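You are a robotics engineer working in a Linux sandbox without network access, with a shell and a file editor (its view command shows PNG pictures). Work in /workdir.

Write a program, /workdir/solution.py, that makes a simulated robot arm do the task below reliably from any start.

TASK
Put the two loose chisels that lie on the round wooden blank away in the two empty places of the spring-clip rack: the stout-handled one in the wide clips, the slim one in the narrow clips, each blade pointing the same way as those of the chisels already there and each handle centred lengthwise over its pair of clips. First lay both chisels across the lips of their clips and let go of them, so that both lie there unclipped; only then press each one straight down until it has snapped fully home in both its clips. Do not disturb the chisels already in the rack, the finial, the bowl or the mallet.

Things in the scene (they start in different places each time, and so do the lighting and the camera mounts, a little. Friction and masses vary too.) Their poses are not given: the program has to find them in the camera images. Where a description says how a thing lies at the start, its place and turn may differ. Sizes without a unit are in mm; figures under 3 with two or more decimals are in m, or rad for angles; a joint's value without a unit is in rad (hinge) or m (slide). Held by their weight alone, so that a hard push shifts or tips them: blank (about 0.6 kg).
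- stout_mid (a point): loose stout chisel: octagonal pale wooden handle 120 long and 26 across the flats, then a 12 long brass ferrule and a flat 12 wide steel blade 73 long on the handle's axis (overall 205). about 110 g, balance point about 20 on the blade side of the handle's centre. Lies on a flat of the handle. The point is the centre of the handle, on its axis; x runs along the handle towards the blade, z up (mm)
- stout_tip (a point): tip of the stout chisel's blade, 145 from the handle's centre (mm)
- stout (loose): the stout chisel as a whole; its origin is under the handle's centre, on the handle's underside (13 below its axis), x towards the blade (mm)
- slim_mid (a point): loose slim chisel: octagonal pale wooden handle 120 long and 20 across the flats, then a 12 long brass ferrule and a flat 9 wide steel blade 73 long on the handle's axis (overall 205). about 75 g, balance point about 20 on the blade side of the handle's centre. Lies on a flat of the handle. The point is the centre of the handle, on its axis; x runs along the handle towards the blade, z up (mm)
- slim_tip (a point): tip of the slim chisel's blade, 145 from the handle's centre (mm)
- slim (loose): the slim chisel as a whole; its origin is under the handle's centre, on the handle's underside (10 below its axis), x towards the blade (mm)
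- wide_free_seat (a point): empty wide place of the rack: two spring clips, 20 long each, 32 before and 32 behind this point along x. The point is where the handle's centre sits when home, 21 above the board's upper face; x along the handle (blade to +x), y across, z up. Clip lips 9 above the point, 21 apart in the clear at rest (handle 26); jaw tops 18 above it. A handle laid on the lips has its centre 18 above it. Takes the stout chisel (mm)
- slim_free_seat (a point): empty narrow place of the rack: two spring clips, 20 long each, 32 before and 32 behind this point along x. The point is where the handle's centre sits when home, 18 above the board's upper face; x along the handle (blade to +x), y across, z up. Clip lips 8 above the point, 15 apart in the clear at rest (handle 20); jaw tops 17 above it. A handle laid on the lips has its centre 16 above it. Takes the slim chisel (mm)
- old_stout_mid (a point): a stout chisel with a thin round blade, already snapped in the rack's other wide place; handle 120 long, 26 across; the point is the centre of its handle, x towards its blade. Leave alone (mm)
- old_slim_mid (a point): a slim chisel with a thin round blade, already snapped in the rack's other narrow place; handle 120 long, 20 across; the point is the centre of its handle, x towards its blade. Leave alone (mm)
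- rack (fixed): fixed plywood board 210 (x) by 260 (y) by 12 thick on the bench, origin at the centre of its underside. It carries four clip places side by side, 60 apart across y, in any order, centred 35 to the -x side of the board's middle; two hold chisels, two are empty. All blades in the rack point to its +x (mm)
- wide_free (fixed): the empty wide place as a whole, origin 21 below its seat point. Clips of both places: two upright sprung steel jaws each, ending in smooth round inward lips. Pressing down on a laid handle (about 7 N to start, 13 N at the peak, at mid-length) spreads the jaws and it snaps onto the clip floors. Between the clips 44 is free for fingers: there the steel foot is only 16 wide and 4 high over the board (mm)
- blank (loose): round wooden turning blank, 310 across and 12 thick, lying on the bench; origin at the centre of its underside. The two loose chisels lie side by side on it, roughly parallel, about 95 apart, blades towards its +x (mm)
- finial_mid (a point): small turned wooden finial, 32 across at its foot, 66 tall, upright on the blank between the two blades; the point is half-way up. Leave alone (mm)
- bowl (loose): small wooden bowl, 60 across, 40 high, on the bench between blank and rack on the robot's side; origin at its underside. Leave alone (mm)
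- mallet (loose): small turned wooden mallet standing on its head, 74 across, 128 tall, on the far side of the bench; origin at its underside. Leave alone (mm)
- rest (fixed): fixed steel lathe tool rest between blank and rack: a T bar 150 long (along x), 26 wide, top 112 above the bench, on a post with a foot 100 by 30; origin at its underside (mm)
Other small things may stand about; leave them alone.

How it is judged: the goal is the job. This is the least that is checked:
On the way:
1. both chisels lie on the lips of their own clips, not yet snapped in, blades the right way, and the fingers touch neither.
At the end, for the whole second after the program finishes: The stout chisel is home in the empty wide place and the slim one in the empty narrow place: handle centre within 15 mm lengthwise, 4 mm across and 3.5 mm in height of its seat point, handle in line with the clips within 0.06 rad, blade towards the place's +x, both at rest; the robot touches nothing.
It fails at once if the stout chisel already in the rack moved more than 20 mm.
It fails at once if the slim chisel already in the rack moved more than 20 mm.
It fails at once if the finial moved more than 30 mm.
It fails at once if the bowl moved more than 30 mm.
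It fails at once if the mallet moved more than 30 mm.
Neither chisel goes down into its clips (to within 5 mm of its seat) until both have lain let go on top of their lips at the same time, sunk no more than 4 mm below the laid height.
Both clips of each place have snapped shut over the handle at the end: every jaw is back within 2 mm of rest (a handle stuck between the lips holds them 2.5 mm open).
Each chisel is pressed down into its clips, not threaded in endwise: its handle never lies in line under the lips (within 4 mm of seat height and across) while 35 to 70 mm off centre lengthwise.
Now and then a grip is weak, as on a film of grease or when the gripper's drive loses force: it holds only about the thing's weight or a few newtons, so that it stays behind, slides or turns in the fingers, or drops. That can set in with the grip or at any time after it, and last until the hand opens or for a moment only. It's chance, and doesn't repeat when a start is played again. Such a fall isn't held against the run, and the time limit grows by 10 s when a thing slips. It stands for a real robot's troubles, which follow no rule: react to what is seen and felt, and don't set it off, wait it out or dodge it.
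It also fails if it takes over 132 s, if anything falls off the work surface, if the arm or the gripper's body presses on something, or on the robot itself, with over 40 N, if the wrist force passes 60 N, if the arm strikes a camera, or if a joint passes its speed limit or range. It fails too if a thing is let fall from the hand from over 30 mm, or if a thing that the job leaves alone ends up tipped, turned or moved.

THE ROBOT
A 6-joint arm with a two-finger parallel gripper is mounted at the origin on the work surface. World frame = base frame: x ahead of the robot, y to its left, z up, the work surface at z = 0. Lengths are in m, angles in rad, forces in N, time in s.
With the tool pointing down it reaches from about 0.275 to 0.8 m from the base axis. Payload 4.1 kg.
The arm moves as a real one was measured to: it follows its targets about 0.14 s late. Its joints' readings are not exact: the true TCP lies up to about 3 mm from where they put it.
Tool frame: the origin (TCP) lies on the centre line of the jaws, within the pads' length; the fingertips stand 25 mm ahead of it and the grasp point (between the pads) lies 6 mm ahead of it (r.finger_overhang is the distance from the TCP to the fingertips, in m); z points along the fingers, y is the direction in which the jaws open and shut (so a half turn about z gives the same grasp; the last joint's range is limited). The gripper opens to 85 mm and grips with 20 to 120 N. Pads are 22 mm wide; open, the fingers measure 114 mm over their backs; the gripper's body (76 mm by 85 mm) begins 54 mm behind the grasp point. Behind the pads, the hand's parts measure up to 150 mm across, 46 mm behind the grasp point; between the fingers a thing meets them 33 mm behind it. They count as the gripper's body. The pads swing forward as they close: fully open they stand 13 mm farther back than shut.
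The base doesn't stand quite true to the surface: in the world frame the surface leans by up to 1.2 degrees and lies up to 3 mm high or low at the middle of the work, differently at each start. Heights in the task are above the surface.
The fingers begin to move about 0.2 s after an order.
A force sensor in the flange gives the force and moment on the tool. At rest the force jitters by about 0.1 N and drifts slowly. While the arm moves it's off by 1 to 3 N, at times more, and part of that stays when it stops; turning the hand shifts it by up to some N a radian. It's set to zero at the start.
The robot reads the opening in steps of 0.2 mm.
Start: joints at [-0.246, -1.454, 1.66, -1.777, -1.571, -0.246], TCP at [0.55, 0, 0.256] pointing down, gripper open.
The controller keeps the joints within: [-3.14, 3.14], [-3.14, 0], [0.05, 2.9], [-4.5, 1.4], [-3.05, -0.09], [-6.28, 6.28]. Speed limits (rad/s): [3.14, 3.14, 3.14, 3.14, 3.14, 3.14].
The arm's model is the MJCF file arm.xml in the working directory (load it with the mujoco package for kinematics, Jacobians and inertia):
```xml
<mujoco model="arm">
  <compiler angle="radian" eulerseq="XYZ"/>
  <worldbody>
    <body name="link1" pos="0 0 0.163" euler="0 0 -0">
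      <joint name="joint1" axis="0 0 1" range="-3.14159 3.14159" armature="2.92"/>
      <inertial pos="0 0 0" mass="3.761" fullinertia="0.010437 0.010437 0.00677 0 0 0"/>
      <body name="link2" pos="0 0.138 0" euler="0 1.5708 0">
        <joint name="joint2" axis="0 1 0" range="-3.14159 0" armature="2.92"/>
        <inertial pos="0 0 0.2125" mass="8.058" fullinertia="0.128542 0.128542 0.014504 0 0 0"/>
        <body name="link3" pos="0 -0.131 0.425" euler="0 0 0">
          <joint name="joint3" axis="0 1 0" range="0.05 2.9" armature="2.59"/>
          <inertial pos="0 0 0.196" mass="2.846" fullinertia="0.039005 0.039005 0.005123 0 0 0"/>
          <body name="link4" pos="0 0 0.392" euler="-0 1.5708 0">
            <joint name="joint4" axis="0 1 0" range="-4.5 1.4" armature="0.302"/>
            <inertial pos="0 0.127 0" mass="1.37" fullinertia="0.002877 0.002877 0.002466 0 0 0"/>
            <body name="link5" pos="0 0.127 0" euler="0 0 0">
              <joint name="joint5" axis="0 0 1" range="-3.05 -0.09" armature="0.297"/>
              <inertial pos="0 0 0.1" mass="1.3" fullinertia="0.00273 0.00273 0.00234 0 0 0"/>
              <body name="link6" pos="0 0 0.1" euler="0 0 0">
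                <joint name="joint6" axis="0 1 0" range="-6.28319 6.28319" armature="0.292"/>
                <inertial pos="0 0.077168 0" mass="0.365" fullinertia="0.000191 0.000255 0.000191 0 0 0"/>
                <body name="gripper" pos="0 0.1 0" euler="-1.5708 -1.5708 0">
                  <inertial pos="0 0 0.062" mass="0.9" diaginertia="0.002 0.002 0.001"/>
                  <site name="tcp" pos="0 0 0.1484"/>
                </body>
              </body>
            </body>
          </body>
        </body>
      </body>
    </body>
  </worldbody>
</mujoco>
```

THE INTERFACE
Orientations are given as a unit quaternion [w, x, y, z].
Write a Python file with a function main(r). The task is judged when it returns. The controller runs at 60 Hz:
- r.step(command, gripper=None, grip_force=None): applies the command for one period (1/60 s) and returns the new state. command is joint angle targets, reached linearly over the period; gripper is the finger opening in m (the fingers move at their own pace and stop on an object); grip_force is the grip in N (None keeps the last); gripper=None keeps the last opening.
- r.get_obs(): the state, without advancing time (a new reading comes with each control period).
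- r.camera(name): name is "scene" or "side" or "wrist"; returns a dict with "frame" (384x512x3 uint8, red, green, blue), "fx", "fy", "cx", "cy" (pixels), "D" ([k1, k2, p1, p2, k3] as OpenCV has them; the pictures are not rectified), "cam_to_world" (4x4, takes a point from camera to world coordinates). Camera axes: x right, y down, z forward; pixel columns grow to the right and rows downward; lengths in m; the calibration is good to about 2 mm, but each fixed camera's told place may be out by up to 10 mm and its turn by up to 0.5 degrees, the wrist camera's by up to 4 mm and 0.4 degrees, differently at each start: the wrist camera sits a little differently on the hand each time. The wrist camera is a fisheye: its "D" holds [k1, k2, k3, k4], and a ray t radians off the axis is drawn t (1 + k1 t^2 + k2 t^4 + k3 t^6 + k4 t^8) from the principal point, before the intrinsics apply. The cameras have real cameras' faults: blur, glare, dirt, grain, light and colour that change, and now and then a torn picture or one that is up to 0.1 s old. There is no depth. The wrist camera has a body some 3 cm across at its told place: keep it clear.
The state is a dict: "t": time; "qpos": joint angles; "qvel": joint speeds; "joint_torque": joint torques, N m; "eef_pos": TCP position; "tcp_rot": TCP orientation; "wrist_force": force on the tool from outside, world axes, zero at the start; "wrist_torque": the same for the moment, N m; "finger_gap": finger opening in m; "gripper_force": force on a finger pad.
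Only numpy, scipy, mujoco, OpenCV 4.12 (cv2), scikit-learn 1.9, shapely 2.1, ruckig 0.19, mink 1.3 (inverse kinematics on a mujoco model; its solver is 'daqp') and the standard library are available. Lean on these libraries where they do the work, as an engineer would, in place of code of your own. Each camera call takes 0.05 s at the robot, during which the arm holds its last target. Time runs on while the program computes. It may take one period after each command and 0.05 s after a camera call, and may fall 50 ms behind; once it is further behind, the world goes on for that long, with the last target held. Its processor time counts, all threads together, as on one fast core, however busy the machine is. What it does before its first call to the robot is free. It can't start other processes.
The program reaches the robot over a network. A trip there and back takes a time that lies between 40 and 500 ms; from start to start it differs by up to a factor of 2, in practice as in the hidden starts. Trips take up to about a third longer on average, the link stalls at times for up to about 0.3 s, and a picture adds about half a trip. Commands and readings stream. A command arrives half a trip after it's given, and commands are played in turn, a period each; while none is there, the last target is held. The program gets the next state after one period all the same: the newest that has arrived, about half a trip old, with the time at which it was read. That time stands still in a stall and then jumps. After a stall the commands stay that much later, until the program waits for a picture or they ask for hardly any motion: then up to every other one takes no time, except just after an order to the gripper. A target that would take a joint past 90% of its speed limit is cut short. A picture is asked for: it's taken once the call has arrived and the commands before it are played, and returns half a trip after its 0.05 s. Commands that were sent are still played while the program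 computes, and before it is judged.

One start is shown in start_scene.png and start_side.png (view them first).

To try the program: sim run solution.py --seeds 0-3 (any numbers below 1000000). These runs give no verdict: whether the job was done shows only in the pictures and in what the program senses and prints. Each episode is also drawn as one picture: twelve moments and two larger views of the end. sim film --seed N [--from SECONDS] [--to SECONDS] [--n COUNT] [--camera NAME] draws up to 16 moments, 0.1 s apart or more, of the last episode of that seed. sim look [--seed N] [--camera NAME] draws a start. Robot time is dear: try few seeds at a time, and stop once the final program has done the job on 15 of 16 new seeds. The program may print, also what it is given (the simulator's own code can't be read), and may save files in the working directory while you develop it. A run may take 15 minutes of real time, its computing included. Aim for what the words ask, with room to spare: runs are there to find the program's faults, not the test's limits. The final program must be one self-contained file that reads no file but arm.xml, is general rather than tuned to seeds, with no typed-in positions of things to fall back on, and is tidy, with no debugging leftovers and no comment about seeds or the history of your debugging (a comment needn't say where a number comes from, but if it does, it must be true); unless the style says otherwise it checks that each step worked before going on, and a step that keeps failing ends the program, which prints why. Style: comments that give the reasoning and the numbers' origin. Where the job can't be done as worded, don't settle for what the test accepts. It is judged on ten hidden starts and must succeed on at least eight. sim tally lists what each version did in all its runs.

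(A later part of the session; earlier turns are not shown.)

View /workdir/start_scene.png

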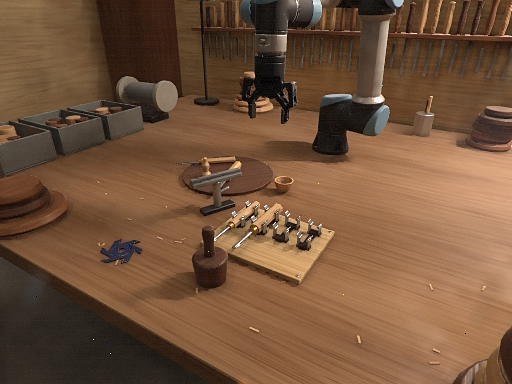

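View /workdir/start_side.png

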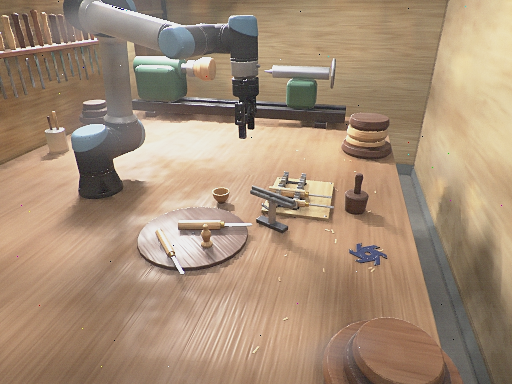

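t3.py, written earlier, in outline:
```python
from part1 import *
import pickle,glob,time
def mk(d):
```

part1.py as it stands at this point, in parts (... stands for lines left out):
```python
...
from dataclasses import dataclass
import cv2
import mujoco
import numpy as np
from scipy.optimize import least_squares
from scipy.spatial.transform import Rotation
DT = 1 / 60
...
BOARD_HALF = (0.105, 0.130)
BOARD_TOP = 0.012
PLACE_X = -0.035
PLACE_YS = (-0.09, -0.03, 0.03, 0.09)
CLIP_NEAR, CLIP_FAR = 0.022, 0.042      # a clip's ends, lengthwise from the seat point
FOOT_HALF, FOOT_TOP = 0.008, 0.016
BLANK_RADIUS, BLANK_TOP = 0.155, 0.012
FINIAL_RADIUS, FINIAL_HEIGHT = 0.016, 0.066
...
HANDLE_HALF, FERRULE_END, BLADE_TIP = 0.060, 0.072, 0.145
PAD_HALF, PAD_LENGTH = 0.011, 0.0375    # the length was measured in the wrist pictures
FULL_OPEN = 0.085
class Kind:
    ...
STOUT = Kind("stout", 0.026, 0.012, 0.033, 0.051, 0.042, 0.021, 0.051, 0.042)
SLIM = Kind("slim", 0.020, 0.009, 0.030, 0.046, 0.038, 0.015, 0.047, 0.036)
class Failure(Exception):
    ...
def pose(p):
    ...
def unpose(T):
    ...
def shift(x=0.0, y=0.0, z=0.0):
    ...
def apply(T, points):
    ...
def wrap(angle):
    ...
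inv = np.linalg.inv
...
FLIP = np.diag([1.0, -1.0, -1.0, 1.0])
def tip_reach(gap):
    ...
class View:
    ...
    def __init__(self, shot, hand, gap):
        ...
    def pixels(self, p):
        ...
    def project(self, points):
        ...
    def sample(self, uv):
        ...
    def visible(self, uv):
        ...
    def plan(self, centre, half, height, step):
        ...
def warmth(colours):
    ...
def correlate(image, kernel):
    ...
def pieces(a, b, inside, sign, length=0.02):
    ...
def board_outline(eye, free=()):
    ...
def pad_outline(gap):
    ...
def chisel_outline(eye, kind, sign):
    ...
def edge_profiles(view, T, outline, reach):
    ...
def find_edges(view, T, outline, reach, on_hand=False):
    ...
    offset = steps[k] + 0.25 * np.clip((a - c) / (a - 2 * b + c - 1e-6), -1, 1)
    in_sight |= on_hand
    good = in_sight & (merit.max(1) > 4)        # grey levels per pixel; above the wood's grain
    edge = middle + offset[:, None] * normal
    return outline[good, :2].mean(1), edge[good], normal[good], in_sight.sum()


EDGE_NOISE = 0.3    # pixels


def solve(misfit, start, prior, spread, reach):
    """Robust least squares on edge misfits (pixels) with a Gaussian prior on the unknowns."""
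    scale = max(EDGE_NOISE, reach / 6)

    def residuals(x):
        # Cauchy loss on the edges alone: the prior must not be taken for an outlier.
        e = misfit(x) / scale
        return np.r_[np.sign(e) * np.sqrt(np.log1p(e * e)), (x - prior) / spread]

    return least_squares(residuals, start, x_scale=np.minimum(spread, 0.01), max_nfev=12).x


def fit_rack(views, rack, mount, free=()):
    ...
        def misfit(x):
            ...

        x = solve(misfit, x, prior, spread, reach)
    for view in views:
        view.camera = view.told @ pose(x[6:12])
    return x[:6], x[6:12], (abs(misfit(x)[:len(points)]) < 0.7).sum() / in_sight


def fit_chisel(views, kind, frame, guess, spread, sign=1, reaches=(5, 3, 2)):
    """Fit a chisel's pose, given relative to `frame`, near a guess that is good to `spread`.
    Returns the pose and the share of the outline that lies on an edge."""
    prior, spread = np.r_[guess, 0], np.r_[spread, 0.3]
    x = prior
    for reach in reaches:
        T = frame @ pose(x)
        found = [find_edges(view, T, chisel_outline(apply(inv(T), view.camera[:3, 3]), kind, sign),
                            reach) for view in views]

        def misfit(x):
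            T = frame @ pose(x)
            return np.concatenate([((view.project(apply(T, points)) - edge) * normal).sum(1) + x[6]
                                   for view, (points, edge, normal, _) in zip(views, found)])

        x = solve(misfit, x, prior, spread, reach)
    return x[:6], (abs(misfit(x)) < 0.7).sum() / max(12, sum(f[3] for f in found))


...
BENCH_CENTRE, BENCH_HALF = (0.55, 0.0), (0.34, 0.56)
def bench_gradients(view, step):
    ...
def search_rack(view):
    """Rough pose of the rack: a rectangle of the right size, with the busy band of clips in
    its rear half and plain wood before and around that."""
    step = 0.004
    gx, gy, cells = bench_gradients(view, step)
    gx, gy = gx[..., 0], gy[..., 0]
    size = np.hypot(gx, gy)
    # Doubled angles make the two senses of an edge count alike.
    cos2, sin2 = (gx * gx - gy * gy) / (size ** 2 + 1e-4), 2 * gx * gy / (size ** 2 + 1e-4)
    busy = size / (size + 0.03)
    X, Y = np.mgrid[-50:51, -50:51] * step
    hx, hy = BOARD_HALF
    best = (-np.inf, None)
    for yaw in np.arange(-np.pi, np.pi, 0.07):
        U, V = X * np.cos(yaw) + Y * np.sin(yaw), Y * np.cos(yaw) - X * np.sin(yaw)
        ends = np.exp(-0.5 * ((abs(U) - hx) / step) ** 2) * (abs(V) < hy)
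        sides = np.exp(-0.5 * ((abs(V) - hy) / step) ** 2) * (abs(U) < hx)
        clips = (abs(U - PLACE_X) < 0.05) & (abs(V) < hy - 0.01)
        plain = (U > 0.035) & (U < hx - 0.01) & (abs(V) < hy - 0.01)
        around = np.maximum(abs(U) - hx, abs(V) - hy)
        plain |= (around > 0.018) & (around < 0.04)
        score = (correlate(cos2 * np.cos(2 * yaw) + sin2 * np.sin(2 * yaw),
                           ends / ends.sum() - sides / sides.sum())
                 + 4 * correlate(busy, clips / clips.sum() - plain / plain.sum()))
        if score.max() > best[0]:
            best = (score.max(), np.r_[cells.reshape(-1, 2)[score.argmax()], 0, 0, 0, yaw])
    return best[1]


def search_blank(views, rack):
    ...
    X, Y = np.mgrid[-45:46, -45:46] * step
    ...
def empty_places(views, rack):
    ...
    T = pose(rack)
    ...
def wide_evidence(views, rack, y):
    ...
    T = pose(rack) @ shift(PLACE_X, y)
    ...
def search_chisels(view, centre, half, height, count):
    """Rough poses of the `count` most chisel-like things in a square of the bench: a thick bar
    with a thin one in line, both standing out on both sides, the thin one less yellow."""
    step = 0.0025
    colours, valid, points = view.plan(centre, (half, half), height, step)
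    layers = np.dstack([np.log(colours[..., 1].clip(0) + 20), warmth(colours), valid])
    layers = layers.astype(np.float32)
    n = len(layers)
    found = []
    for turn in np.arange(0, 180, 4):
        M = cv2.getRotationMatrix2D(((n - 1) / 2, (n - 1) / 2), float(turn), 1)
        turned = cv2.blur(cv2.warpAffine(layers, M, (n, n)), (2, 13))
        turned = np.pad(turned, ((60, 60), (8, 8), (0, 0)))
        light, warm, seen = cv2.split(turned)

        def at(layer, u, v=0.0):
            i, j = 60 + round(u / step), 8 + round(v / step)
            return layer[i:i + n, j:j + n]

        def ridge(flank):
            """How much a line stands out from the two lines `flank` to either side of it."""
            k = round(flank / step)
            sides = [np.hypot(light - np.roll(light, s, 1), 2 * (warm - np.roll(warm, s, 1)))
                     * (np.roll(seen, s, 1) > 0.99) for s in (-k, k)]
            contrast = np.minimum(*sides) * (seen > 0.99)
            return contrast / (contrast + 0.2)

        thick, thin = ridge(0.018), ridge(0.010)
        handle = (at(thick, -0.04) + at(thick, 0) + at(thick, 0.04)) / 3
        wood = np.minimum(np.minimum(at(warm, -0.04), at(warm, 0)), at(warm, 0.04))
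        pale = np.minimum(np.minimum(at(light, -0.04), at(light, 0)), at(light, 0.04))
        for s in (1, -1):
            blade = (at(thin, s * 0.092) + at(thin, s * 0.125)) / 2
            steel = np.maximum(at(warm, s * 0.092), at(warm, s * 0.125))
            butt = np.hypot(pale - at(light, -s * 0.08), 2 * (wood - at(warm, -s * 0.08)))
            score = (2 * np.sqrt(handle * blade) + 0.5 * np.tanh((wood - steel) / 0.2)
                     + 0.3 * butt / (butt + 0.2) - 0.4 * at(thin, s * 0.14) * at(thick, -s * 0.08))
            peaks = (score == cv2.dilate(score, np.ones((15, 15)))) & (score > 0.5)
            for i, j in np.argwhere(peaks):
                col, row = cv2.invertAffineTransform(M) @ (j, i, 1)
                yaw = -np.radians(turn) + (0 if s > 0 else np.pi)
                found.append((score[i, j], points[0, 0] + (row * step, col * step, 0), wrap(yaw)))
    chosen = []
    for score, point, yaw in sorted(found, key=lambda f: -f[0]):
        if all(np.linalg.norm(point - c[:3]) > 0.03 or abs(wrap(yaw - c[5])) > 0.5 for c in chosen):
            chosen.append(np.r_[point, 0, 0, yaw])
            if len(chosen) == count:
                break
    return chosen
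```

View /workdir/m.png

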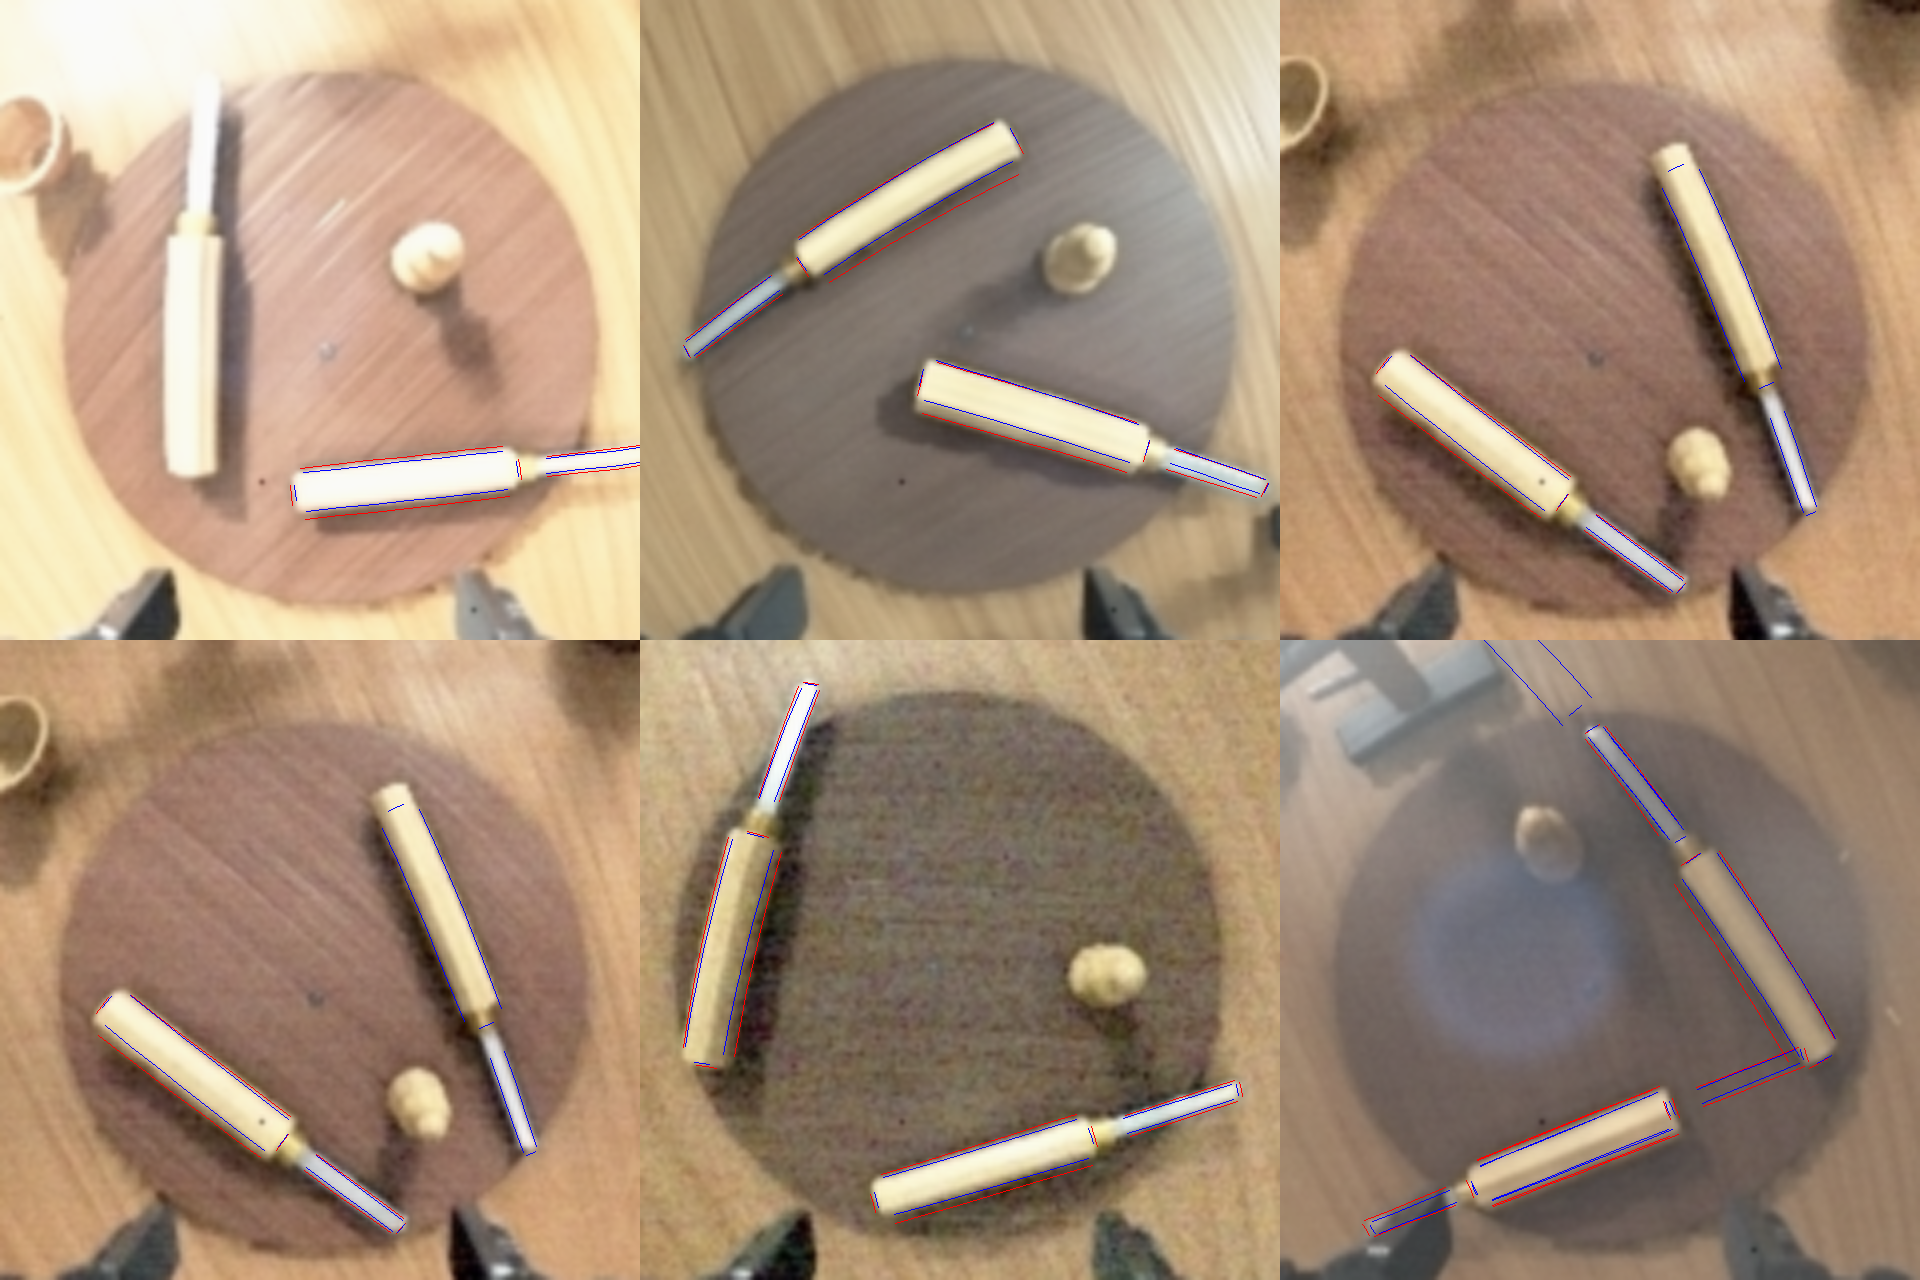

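```bash
cd /workdir; python - <<'E'
s=open('part1.py').read()
s=s.replace('''EDGE_NOISE = 0.3    # pixels
''','''def scan(views, frame, outline, start, *grids):
    """Exhaustive search, for when a guess is too rough for find_edges.  Each grid maps indices
    of the pose to offsets; they are searched in turn for the pose, relative to `frame`, whose
    outline has the most contrast across it.  Offsets are taken along the thing's own axes."""
    along = np.array([0.2, 0.5, 0.8])[:, None]
    line = outline[:, :1] + along * (outline[:, 1:2] - outline[:, :1])
    inward = (outline[:, 2] - outline[:, :2].mean(1))[:, None]
    points = np.stack([line + inward, line - inward], 1)
    best = pose(start)
    for grid in grids:
        mesh = np.meshgrid(*grid.values())
        offsets = np.zeros((mesh[0].size, 6))
        offsets[:, list(grid)] = np.stack([m.ravel() for m in mesh], 1)
        tries = best @ np.array([pose(o) for o in offsets])
        placed = frame @ tries
        world = points.reshape(-1, 3) @ placed[:, :3, :3].transpose(0, 2, 1) + placed[:, None, :3, 3]
        score = np.zeros(len(tries))
        for view in views:
            uv = view.project(world).reshape(len(tries), *points.shape[:3], 2)
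            colours = np.log(view.sample(uv).mean(3).clip(0) + 20)
            change = colours[:, :, 0] - colours[:, :, 1]
            contrast = np.linalg.norm(change, axis=-1) * view.visible(uv).all((2, 3))
            contrast *= change[..., 1:].sum(-1) * outline[:, 3, 0] >= 0
            score += (contrast / (contrast + 0.15)).mean(1)
        best = tries[score.argmax()]
    return unpose(best), score.max() / len(views)


def span(half, step):
    return np.arange(-half, half + step / 2, step)


EDGE_NOISE = 0.3    # pixels
''')
s=s.replace('''def fit_chisel(''','''def fit_blank(views, rack, centre):
    """Pose of the blank, from its upper rim.  It lies on the same bench as the rack."""
    frame = pose(rack)
    turns = np.linspace(0, 2 * np.pi, 49)
    rim = np.stack([np.cos(turns), np.sin(turns), 0 * turns], 1) * BLANK_RADIUS + (0, 0, BLANK_TOP)
    outline = np.concatenate([pieces(a, b, (a + b) * (-1, -1, 0) / (2 * BLANK_RADIUS), -1, 1)
                              for a, b in zip(rim, rim[1:])])
    prior = np.r_[apply(inv(frame), [*centre, 0])[:2], np.zeros(5)]
    spread = np.array([0.02, 0.02, 0.003, 0.004, 0.004, 0.001, 0.2])
    x = prior
    for reach in (8, 4, 2):
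        found = [find_edges(view, frame @ pose(x), outline, reach) for view in views]

        def misfit(x):
            return outline_misfit(views, found, frame @ pose(x)) - x[6]

        x = solve(misfit, x, prior, spread, reach)
    return frame @ pose(x), (abs(misfit(x)) < 0.7).sum() / max(12, sum(f[3] for f in found))


def fit_chisel(''')
s=s.replace('''            T = frame @ pose(x)
            return np.concatenate([((view.project(apply(T, points)) - edge) * normal).sum(1) + x[6]
                                   for view, (points, edge, normal, _) in zip(views, found)])
''','''            return outline_misfit(views, found, frame @ pose(x)) + x[6]
''')
s=s.replace('''def solve(''','''def outline_misfit(views, found, T):
    """How far, in pixels, an outline placed at T lies outside the edges found for it."""
    return np.concatenate([((view.project(apply(T, points)) - edge) * normal).sum(1)
                           for view, (points, edge, normal, _) in zip(views, found)])


def solve(''')
s=s.replace("for yaw in np.arange(-np.pi, np.pi, 0.07):","for yaw in span(1.0, 0.05):")
s=s.replace('''        turned = cv2.blur(cv2.warpAffine(layers, M, (n, n)), (2, 13))''','''        turned = cv2.blur(cv2.warpAffine(layers, M, (n, n)), (1, 3))''')
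s=s.replace('''            return contrast / (contrast + 0.2)

        thick, thin = ridge(0.018), ridge(0.010)
''','''            return cv2.blur((contrast / (contrast + 0.2)).astype(np.float32), (2, 13))

        thick, thin = ridge(0.018), ridge(0.010)
        light, warm = cv2.blur(light, (2, 13)), cv2.blur(warm, (2, 13))
''')
open('part1.py','w').write(s)
E
cat > t4.py <<'E'
from t3 import *
rows=[]
for f in sorted(glob.glob('data/c1*')):
    D,L=pickle.load(open(f,'rb')); V=[mk(d) for d in D]; t=time.time()
    r=search_rack(V[0]); t1=time.time(); r0=r
    r,q=scan([V[0],V[6]],np.eye(4),board_outline(np.zeros(3)),r,{0:span(.03,.003),5:span(.08,.02)},{1:span(.04,.003),5:span(.04,.02)},{0:span(.012,.003),1:span(.012,.003),5:span(.02,.01)})
    print('scan',(r-r0)*1000,q,time.time()-t1)
    r,m,q=fit_rack([V[0],V[6]],r,np.zeros(6)); free=empty_places(V[6:7],r)
    r,m,q=fit_rack([V[0]]+V[5:8],r,m,free); t2=time.time()
    print(r*1000,m*1000,q,free,[wide_evidence(V[5:8],r,y).round(2) for y in free])
    r,m,q=fit_rack(V,r,m,free); print(r*1000,m*1000,q)
    b=search_blank([V[0],V[5]],r); B,q=fit_blank(V[1:3],r,b); print('blank',unpose(inv(pose(r))@B)*1000,B[:2,3]-b,q); t3=time.time()
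    C=search_chisels(V[1],B[:2,3],.26,B[2,3]+.024,4); t4=time.time()
    im=cv2.resize(V[2].image[70:230,170:330,::-1].clip(0,255).astype('u1'),None,fx=4,fy=4,interpolation=cv2.INTER_CUBIC)
    for c in C:
        for k in (STOUT,SLIM):
            g=unpose(inv(B)@pose(c)); g[2:5]=(.012+k.width/2,0,0)
            out=chisel_outline(apply(inv(B@pose(g)),V[1].camera[:3,3]),k,1)
            g1,sc=scan(V[1:3],B,out,g,{1:span(.01,.002),5:span(.15,.025)},{0:span(.03,.002)},{1:span(.004,.001),5:span(.04,.01)})
            p,q=fit_chisel(V[1:3],k,B,g1,[.02,.02,.001,.001,.005,.1],reaches=(3,2)); print('   ',k.name,c[[0,1,5]],(g1-g)[[0,1,5]]*1000,round(sc,2),(p-g1)*1000,round(q,2))
            if q>.6: draw(im,V[2],B@pose(p),chisel_outline(apply(inv(B@pose(p)),V[2].camera[:3,3]),k,1),4,[170,70],(0,0,255) if k is STOUT else (255,0,0))
    rows.append(im); print('time',t1-t,t2-t1,t4-t3,time.time()-t4)
cv2.imwrite('m.png',np.vstack([np.hstack(rows[:3]),np.hstack(rows[2:])]))
E
python t4.py
```

View /workdir/m.png

```text
scan [ 10.98   9.46   0.     0.    -0.   -30.  ] 0.28129681944847107 0.049643754959106445
[ 588.78  330.6     2.84   14.9    -1.1  -191.64] [-1.73 -2.73 -0.39  2.62  1.66 14.19] 0.844311377245509 [-0.03, 0.09] [np.float64(-0.54), np.float64(0.05)]
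[ 588.75  330.68    2.99   14.79   -1.26 -190.77] [-1.87 -2.61 -0.37  3.15  2.53 13.12] 0.7854671280276817
blank [  11.45 -500.49    2.32    0.49    0.06   -0.  ] [-0.   -0.01] 0.6853932584269663
    stout [ 0.46 -0.14  1.19] [ -13.67    2.98 -115.  ] 0.37 [ -5.96   0.45  -0.29   0.     2.77 -51.01] 0.42
    slim [ 0.46 -0.14  1.19] [ -13.67    2.98 -115.  ] 0.42 [ -4.76  -0.48   0.19   0.     1.42 -32.78] 0.46
    stout [ 0.52 -0.26 -0.14] [  -2.31   14.08 -130.  ] 0.61 [ 0.52 -0.11  0.85 -0.02 -3.5   8.55] 0.69
    slim [ 0.52 -0.26 -0.14] [  -0.32   13.98 -130.  ] 0.71 [-0.96  0.34  0.88  0.   -3.74 -0.87] 0.96
    stout [ 0.59 -0.28  2.79] [ 13.54   5.78 150.  ] 0.35 [  1.6   -2.43  -0.19   0.     0.78 -12.  ] 0.38
    slim [ 0.59 -0.28  2.79] [  5.58   9.84 150.  ] 0.37 [ 0.73 -1.05  0.2  -0.01 -0.5  -9.4 ] 0.52
    stout [ 0.47 -0.25 -0.14] [  7.16  14.58 -15.  ] 0.39 [ -0.05   1.79   0.26  -0.    -1.09 -31.07] 0.5
    slim [ 0.47 -0.25 -0.14] [ 13.27  14.7  -40.  ] 0.5 [  0.27   1.35  -0.46   0.     1.07 -17.61] 0.48
time 0.21094703674316406 0.15654420852661133 0.18851065635681152 0.23226284980773926
scan [-2.72 -1.57  0.    0.   -0.   20.  ] 0.4429357349872589 0.051647186279296875
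[ 573.42 -290.66   -3.41    2.03   18.15  178.92] [ 3.31 -1.99  0.04  3.5  -3.99 11.93] 0.9393939393939394 [0.03, 0.09] [np.float64(0.26), np.float64(-0.36)]
[ 573.4  -290.63   -3.04    2.9    18.84  180.73] [ 2.95 -2.07 -0.49  2.63 -2.61 11.2 ] 0.9298245614035088
blank [-12.79 535.63   0.23  -0.31  -0.46  -0.  ] [-0.01  0.01] 0.7142857142857143
    stout [ 0.47  0.31 -3.  ] [ -2.09  -2.87 -15.  ] 0.6 [ 1.31  0.71 -0.08  0.    1.   -2.03] 0.69
    slim [ 0.47  0.31 -3.  ] [ 0.08  2.   10.  ] 0.83 [-1.28 -0.33  0.44 -0.02 -0.09 -3.01] 0.88
    stout [ 0.49  0.19 -0.7 ] [-3.83 -3.21 25.  ] 0.8 [-0.21  0.14  0.61  0.   -1.54  7.21] 1.0
    slim [ 0.49  0.19 -0.7 ] [-0.26 -2.82 10.  ] 0.72 [-1.2   1.33  1.48 -0.02 -4.99  6.08] 0.75
    stout [ 0.54  0.12 -0.7 ] [ -0.78  12.3  -35.  ] 0.53 [ 0.   -0.21 -0.04  0.    0.86 -0.89] 0.5
    slim [ 0.54  0.12 -0.7 ] [-10.86  29.95 -35.  ] 0.55 [-2.89  4.71  0.33 -0.02 -0.83 50.28] 0.54
    stout [0.53 0.13 2.58] [  18.85   -5.96 -190.  ] 0.49 [  0.51  -0.9    0.64   0.     0.36 -10.68] 0.48
    slim [0.53 0.13 2.58] [ 18.71  -6.09 -50.  ] 0.55 [ 0.15  0.82 -0.09  0.01 -0.27  2.7 ] 0.58
time 0.20612883567810059 0.15863537788391113 0.17481374740600586 0.2205810546875
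scan [-3.1   1.85  0.    0.   -0.   10.  ] 0.3080003708600998 0.04697871208190918
[548.03 257.6   -7.29  -8.85 -13.5   43.05] [-1.12 -2.66 -1.93 -1.55  4.24  7.57] 0.9736842105263158 [-0.03, 0.09] [np.float64(0.35), np.float64(-0.38)]
[548.04 257.44  -7.12  -8.67 -12.72  40.69] [-1.12 -3.05 -2.35 -3.65  4.25  9.51] 0.9647887323943662
blank [ -57.38 -446.3     2.21   -0.61   -0.33    0.  ] [-0.01  0.  ] 0.6111111111111112
    stout [ 0.43 -0.2  -1.05] [ -0.89  -0.46 -10.  ] 0.82 [-0.34 -0.16 -0.2  -0.01 -2.47  9.48] 0.88
    slim [ 0.43 -0.2  -1.05] [  0.  -0. -25.] 0.76 [-0.43  0.35  0.21 -0.01 -1.95  9.77] 0.9
    stout [ 0.57 -0.17 -1.47] [ 10.9    6.65 -60.  ] 0.62 [-0.59 -0.91  0.52  0.   -1.73 10.21] 0.69
    slim [ 0.57 -0.17 -1.47] [ 12.9    6.68 -70.  ] 0.85 [ 0.33 -0.42  1.12  0.01 -2.54  1.06] 0.94
    stout [ 0.4  -0.22 -0.7 ] [-18.15   9.77 -60.  ] 0.39 [  0.28   1.38  -0.13   0.    -0.43 -42.32] 0.52
    slim [ 0.4  -0.22 -0.7 ] [-12.5   10.03 -20.  ] 0.4 [  2.15  -1.04   0.19  -0.     0.04 -12.48] 0.42
    stout [ 0.54 -0.38  2.09] [ -4.57  -9.16 -60.  ] 0.33 [ 1.63  2.22 -0.4   0.01 -0.81 23.27] 0.69
    slim [ 0.54 -0.38  2.09] [-7.39  0.75 70.  ] 0.34 [ -1.42   0.36   0.79   0.    -1.55 -12.11] 0.53
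time 0.21178936958312988 0.139664888381958 0.18389320373535156 0.22082996368408203
scan [ -7.64  16.95   0.     0.    -0.   -80.  ] 0.3617022633552551 0.04766368865966797
[510.92 261.54  -7.71 -17.02  -2.78 -84.19] [-1.04 -3.46  0.63 -0.05  2.38  8.76] 0.9295774647887324 [-0.03, 0.03] [np.float64(-0.7), np.float64(0.24)]
[510.95 261.26  -7.74 -16.51  -4.7  -90.17] [-0.36 -3.37  0.61  0.05 -1.   13.99] 0.9027237354085603
blank [ -26.11 -600.69    1.58    0.13   -0.44   -0.  ] [-0.01 -0.  ] 0.7692307692307693
    stout [ 0.41 -0.44 -0.07] [ 4.    0.08 -0.  ] 0.74 [-0.62 -1.24  0.61 -0.01 -1.48 10.16] 0.67
    slim [ 0.41 -0.44 -0.07] [ 4.   -1.02 -5.  ] 0.82 [-1.53  0.3   0.19 -0.01 -1.55  2.2 ] 0.92
    stout [ 0.33 -0.28  0.84] [ 2.76  0.43 35.  ] 0.78 [ 0.26 -0.46  1.23 -0.   -1.73  3.73] 0.83
    slim [ 0.33 -0.28  0.84] [-0.44  2.83 25.  ] 0.67 [ 0.57 -0.83  1.47  0.   -0.79 -3.35] 0.81
    stout [ 0.42 -0.47  0.21] [-11.22 -17.06 135.  ] 0.4 [ -0.06  -1.21   0.29   0.01   0.5  -10.98] 0.51
    slim [ 0.42 -0.47  0.21] [-16.4   -7.42  85.  ] 0.4 [ 0.29  0.93  0.53  0.   -0.08  2.23] 0.43
    stout [ 0.31 -0.34  0.84] [ -9.54   7.27 -65.  ] 0.34 [-2.61  0.25 -0.2  -0.    0.78 -5.48] 0.31
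    slim [ 0.31 -0.34  0.84] [-12.33   7.12 -35.  ] 0.4 [-0.83 -0.52 -0.03 -0.   -0.49 -0.75] 0.38
time 0.19645476341247559 0.13066577911376953 0.1890408992767334 0.2173011302947998
scan [  2.37  13.8    0.     0.    -0.   -30.  ] 0.5228948295116425 0.046712398529052734
[ 591.55  212.2     0.      7.95  -11.09 -183.15] [ 1.49  1.06 -0.88 -3.08 -2.34  7.79] 0.9411764705882353 [-0.09, -0.03] [np.float64(0.33), np.float64(-0.68)]
[ 591.44  212.13   -0.04    8.29  -11.12 -184.44] [ 1.77  0.57 -1.03 -5.05 -3.45  8.97] 0.9152542372881356
blank [  44.72 -469.01    2.57    0.23   -0.49   -0.  ] [-0.   -0.01] 0.8089887640449438
    stout [ 0.64 -0.27  1.82] [ 1.85 -1.4  40.  ] 0.55 [-0.85  0.17  0.65  0.   -2.35 -7.19] 0.67
    slim [ 0.64 -0.27  1.82] [-0.08 -2.23 10.  ] 0.74 [-0.59 -0.37  1.19 -0.03 -1.7  -0.81] 0.94
    stout [ 0.51 -0.33 -3.14] [-5.5  -3.21 25.  ] 0.51 [-0.52  2.2   0.19  0.01 -0.43 -8.72] 0.9
    slim [ 0.51 -0.33 -3.14] [-5.66 -2.23 25.  ] 0.5 [-2.94 -0.    0.59  0.   -0.52 -7.52] 0.94
    stout [ 0.58 -0.06 -1.26] [ 12.87  -6.7  -85.  ] 0.38 [ 0.1  -2.11  0.47 -0.01  0.33  3.54] 0.52
    slim [ 0.58 -0.06 -1.26] [  7.    -0.74 -50.  ] 0.4 [  0.28   1.02  -0.3    0.    -1.37 -10.28] 0.42
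    stout [ 0.48 -0.33  0.07] [ 25.32   6.22 -15.  ] 0.53 [ -0.07   3.41   0.13  -0.02  -0.19 -43.63] 0.64
    slim [ 0.48 -0.33  0.07] [ 24.66   8.16 -50.  ] 0.54 [-1.83  0.26  0.14  0.    0.75 -2.88] 0.66
time 0.20359134674072266 0.13165903091430664 0.17322850227355957 0.21296429634094238
```

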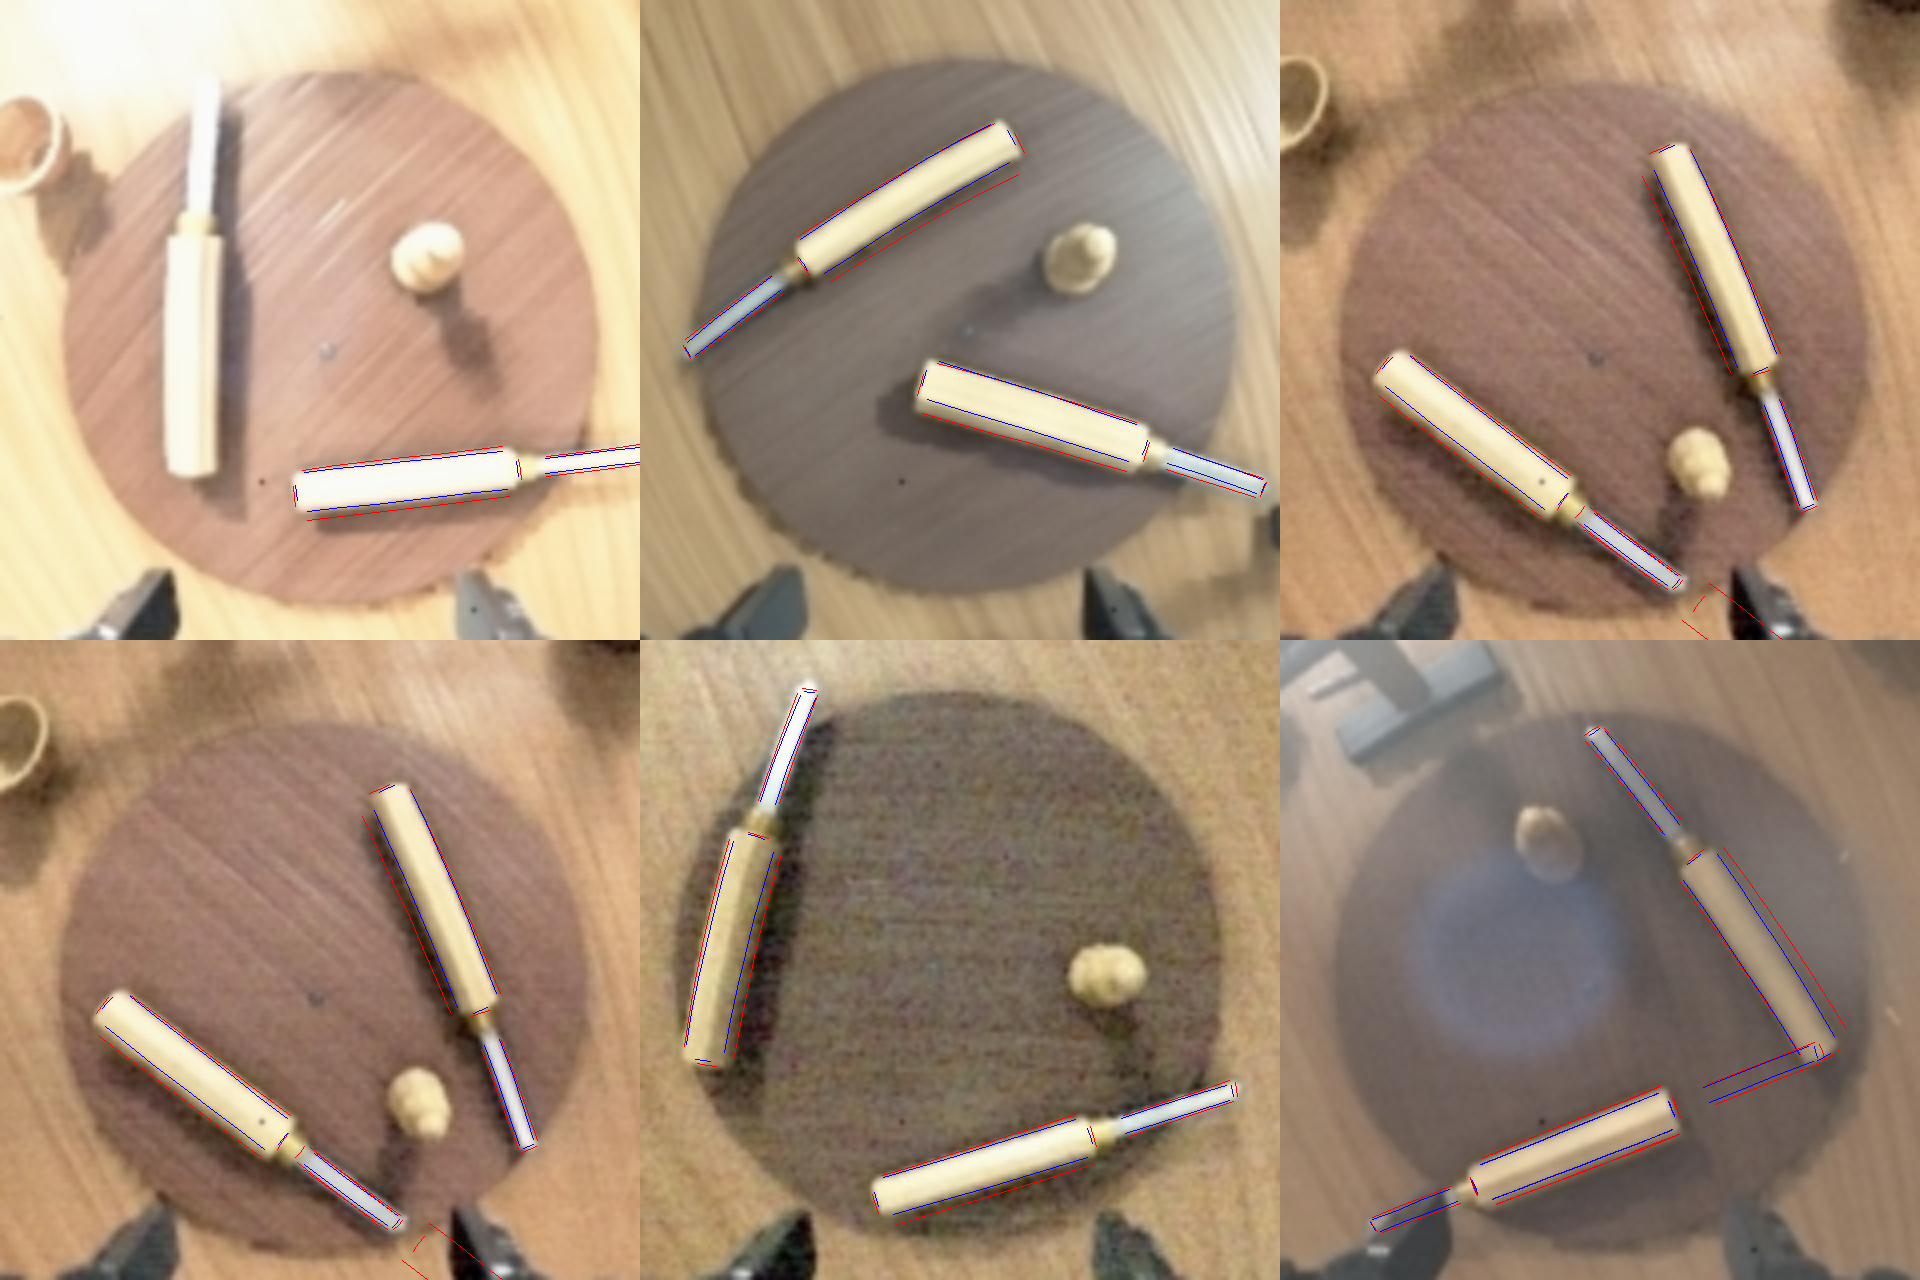

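```bash
cd /workdir; python - <<'E'
s=open('part1.py').read()
a=s.index('        def ridge(flank):'); b=s.index('        light, warm = cv2.blur(light')
s=s[:a]+'''        def ridge(flank, hue):
            """How much paler, or yellower (hue 1) or bluer (hue -1), a line is than both the
            lines `flank` to either side of it.  A shadow is neither."""
            k = round(flank / step)
            sides = [np.hypot((light - np.roll(light, s, 1)).clip(0),
                              (2 * hue * (warm - np.roll(warm, s, 1))).clip(0))
                     * (np.roll(seen, s, 1) > 0.99) for s in (-k, k)]
            contrast = np.minimum(*sides) * (seen > 0.99)
            return cv2.blur((contrast / (contrast + 0.2)).astype(np.float32), (2, 13))

        thick, thin = cv2.blur(ridge(0.020, 1), (5, 1)), ridge(0.010, -1)
'''+s[b:]
s=s.replace(" - 0.4 * at(thin, s * 0.14) * at(thick, -s * 0.08))",")")
open('part1.py','w').write(s)
E
python t4.py | grep -E "stout|blank"
```

```text
blank [  11.45 -500.49    2.32    0.49    0.06   -0.  ] [-0.   -0.01] 0.6853932584269663
    stout [ 0.51 -0.24 -0.28] [ 3.9  -1.35 10.  ] 0.64 [ 0.03 -0.72  0.84 -0.02 -3.49  8.05] 0.69
    stout [ 0.44 -0.14  1.12] [ -1.93   0.52 -10.  ] 0.68 [ 0.41  0.73  0.51  0.02 -0.06  4.22] 0.88
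    stout [ 0.62 -0.28  2.72] [-26.74   8.77 135.  ] 0.34 [-0.96 -1.09 -0.8   0.    0.51 -0.15] 0.4
    stout [ 0.59 -0.28  2.65] [ 11.97 -16.63  60.  ] 0.32 [  1.83  -3.01   0.08   0.    -0.07 -16.86] 0.38
blank [-12.79 535.63   0.23  -0.31  -0.46  -0.  ] [-0.01  0.01] 0.7142857142857143
    stout [ 0.46  0.31 -3.  ] [  1.9   -3.13 -25.  ] 0.6 [-0.17  0.88 -0.1   0.    1.16  7.93] 0.69
    stout [ 0.49  0.19 -0.7 ] [-3.83 -3.21 25.  ] 0.8 [-0.21  0.14  0.61  0.   -1.54  7.21] 1.0
    stout [ 0.55  0.07 -0.07] [-14.4    8.23 -25.  ] 0.36 [-0.58 -0.63  0.03  0.01  0.27 17.5 ] 0.45
    stout [ 0.54  0.13 -0.77] [-9.32 13.   10.  ] 0.5 [-0.64 -0.42 -0.06 -0.    0.22  2.82] 0.4
blank [ -57.38 -446.3     2.21   -0.61   -0.33    0.  ] [-0.01  0.  ] 0.6111111111111112
    stout [ 0.44 -0.2  -1.05] [ -1.81   1.31 -10.  ] 0.83 [-0.51  0.26 -0.16 -0.01 -2.43  9.15] 0.9
    stout [ 0.59 -0.17 -1.54] [  0.01   2.   -30.  ] 0.62 [-1.5   0.97  0.42  0.   -1.57 12.02] 0.69
    stout [ 0.6  -0.38  1.61] [ -7.22  14.12 -50.  ] 0.38 [ 0.45  0.91  0.43  0.01  1.33 -3.62] 0.57
    stout [ 0.55 -0.39  2.09] [-1.86  3.54 10.  ] 0.34 [ -4.36  -0.79  -0.44   0.     0.6  -32.99] 0.54
blank [ -26.11 -600.69    1.58    0.13   -0.44   -0.  ] [-0.01 -0.  ] 0.7692307692307693
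    stout [ 0.41 -0.44 -0.07] [ 4.    0.08 -0.  ] 0.74 [-0.62 -1.24  0.61 -0.01 -1.48 10.16] 0.67
    stout [ 0.33 -0.28  0.84] [ 2.76  0.43 35.  ] 0.78 [ 0.26 -0.46  1.23 -0.   -1.73  3.73] 0.83
    stout [ 0.37 -0.43 -0.07] [ 30.03  -1.39 -10.  ] 0.55 [ 3.46  1.21 -0.15 -0.01  0.68 -6.13] 0.56
    stout [ 0.49 -0.45  3.  ] [    5.9     -1.99 -6223.19] 0.47 [ -0.66  -1.81   0.48  -0.     0.02 -22.21] 0.67
blank [  44.72 -469.01    2.57    0.23   -0.49   -0.  ] [-0.   -0.01] 0.8089887640449438
    stout [ 0.64 -0.27  1.82] [ 1.85 -1.4  40.  ] 0.55 [-0.85  0.17  0.65  0.   -2.35 -7.19] 0.67
    stout [ 0.51 -0.33 -3.14] [-5.5  -3.21 25.  ] 0.51 [-0.52  2.2   0.19  0.01 -0.43 -8.72] 0.9
    stout [ 0.6  -0.06 -1.47] [-10.47 -11.75 115.  ] 0.38 [-0.05 -1.9   0.49 -0.01  0.41 11.26] 0.48
    stout [ 0.48 -0.33  0.07] [ 29.67   5.38 -15.  ] 0.54 [ -1.38   2.45   0.13  -0.02  -0.14 -43.63] 0.64
```

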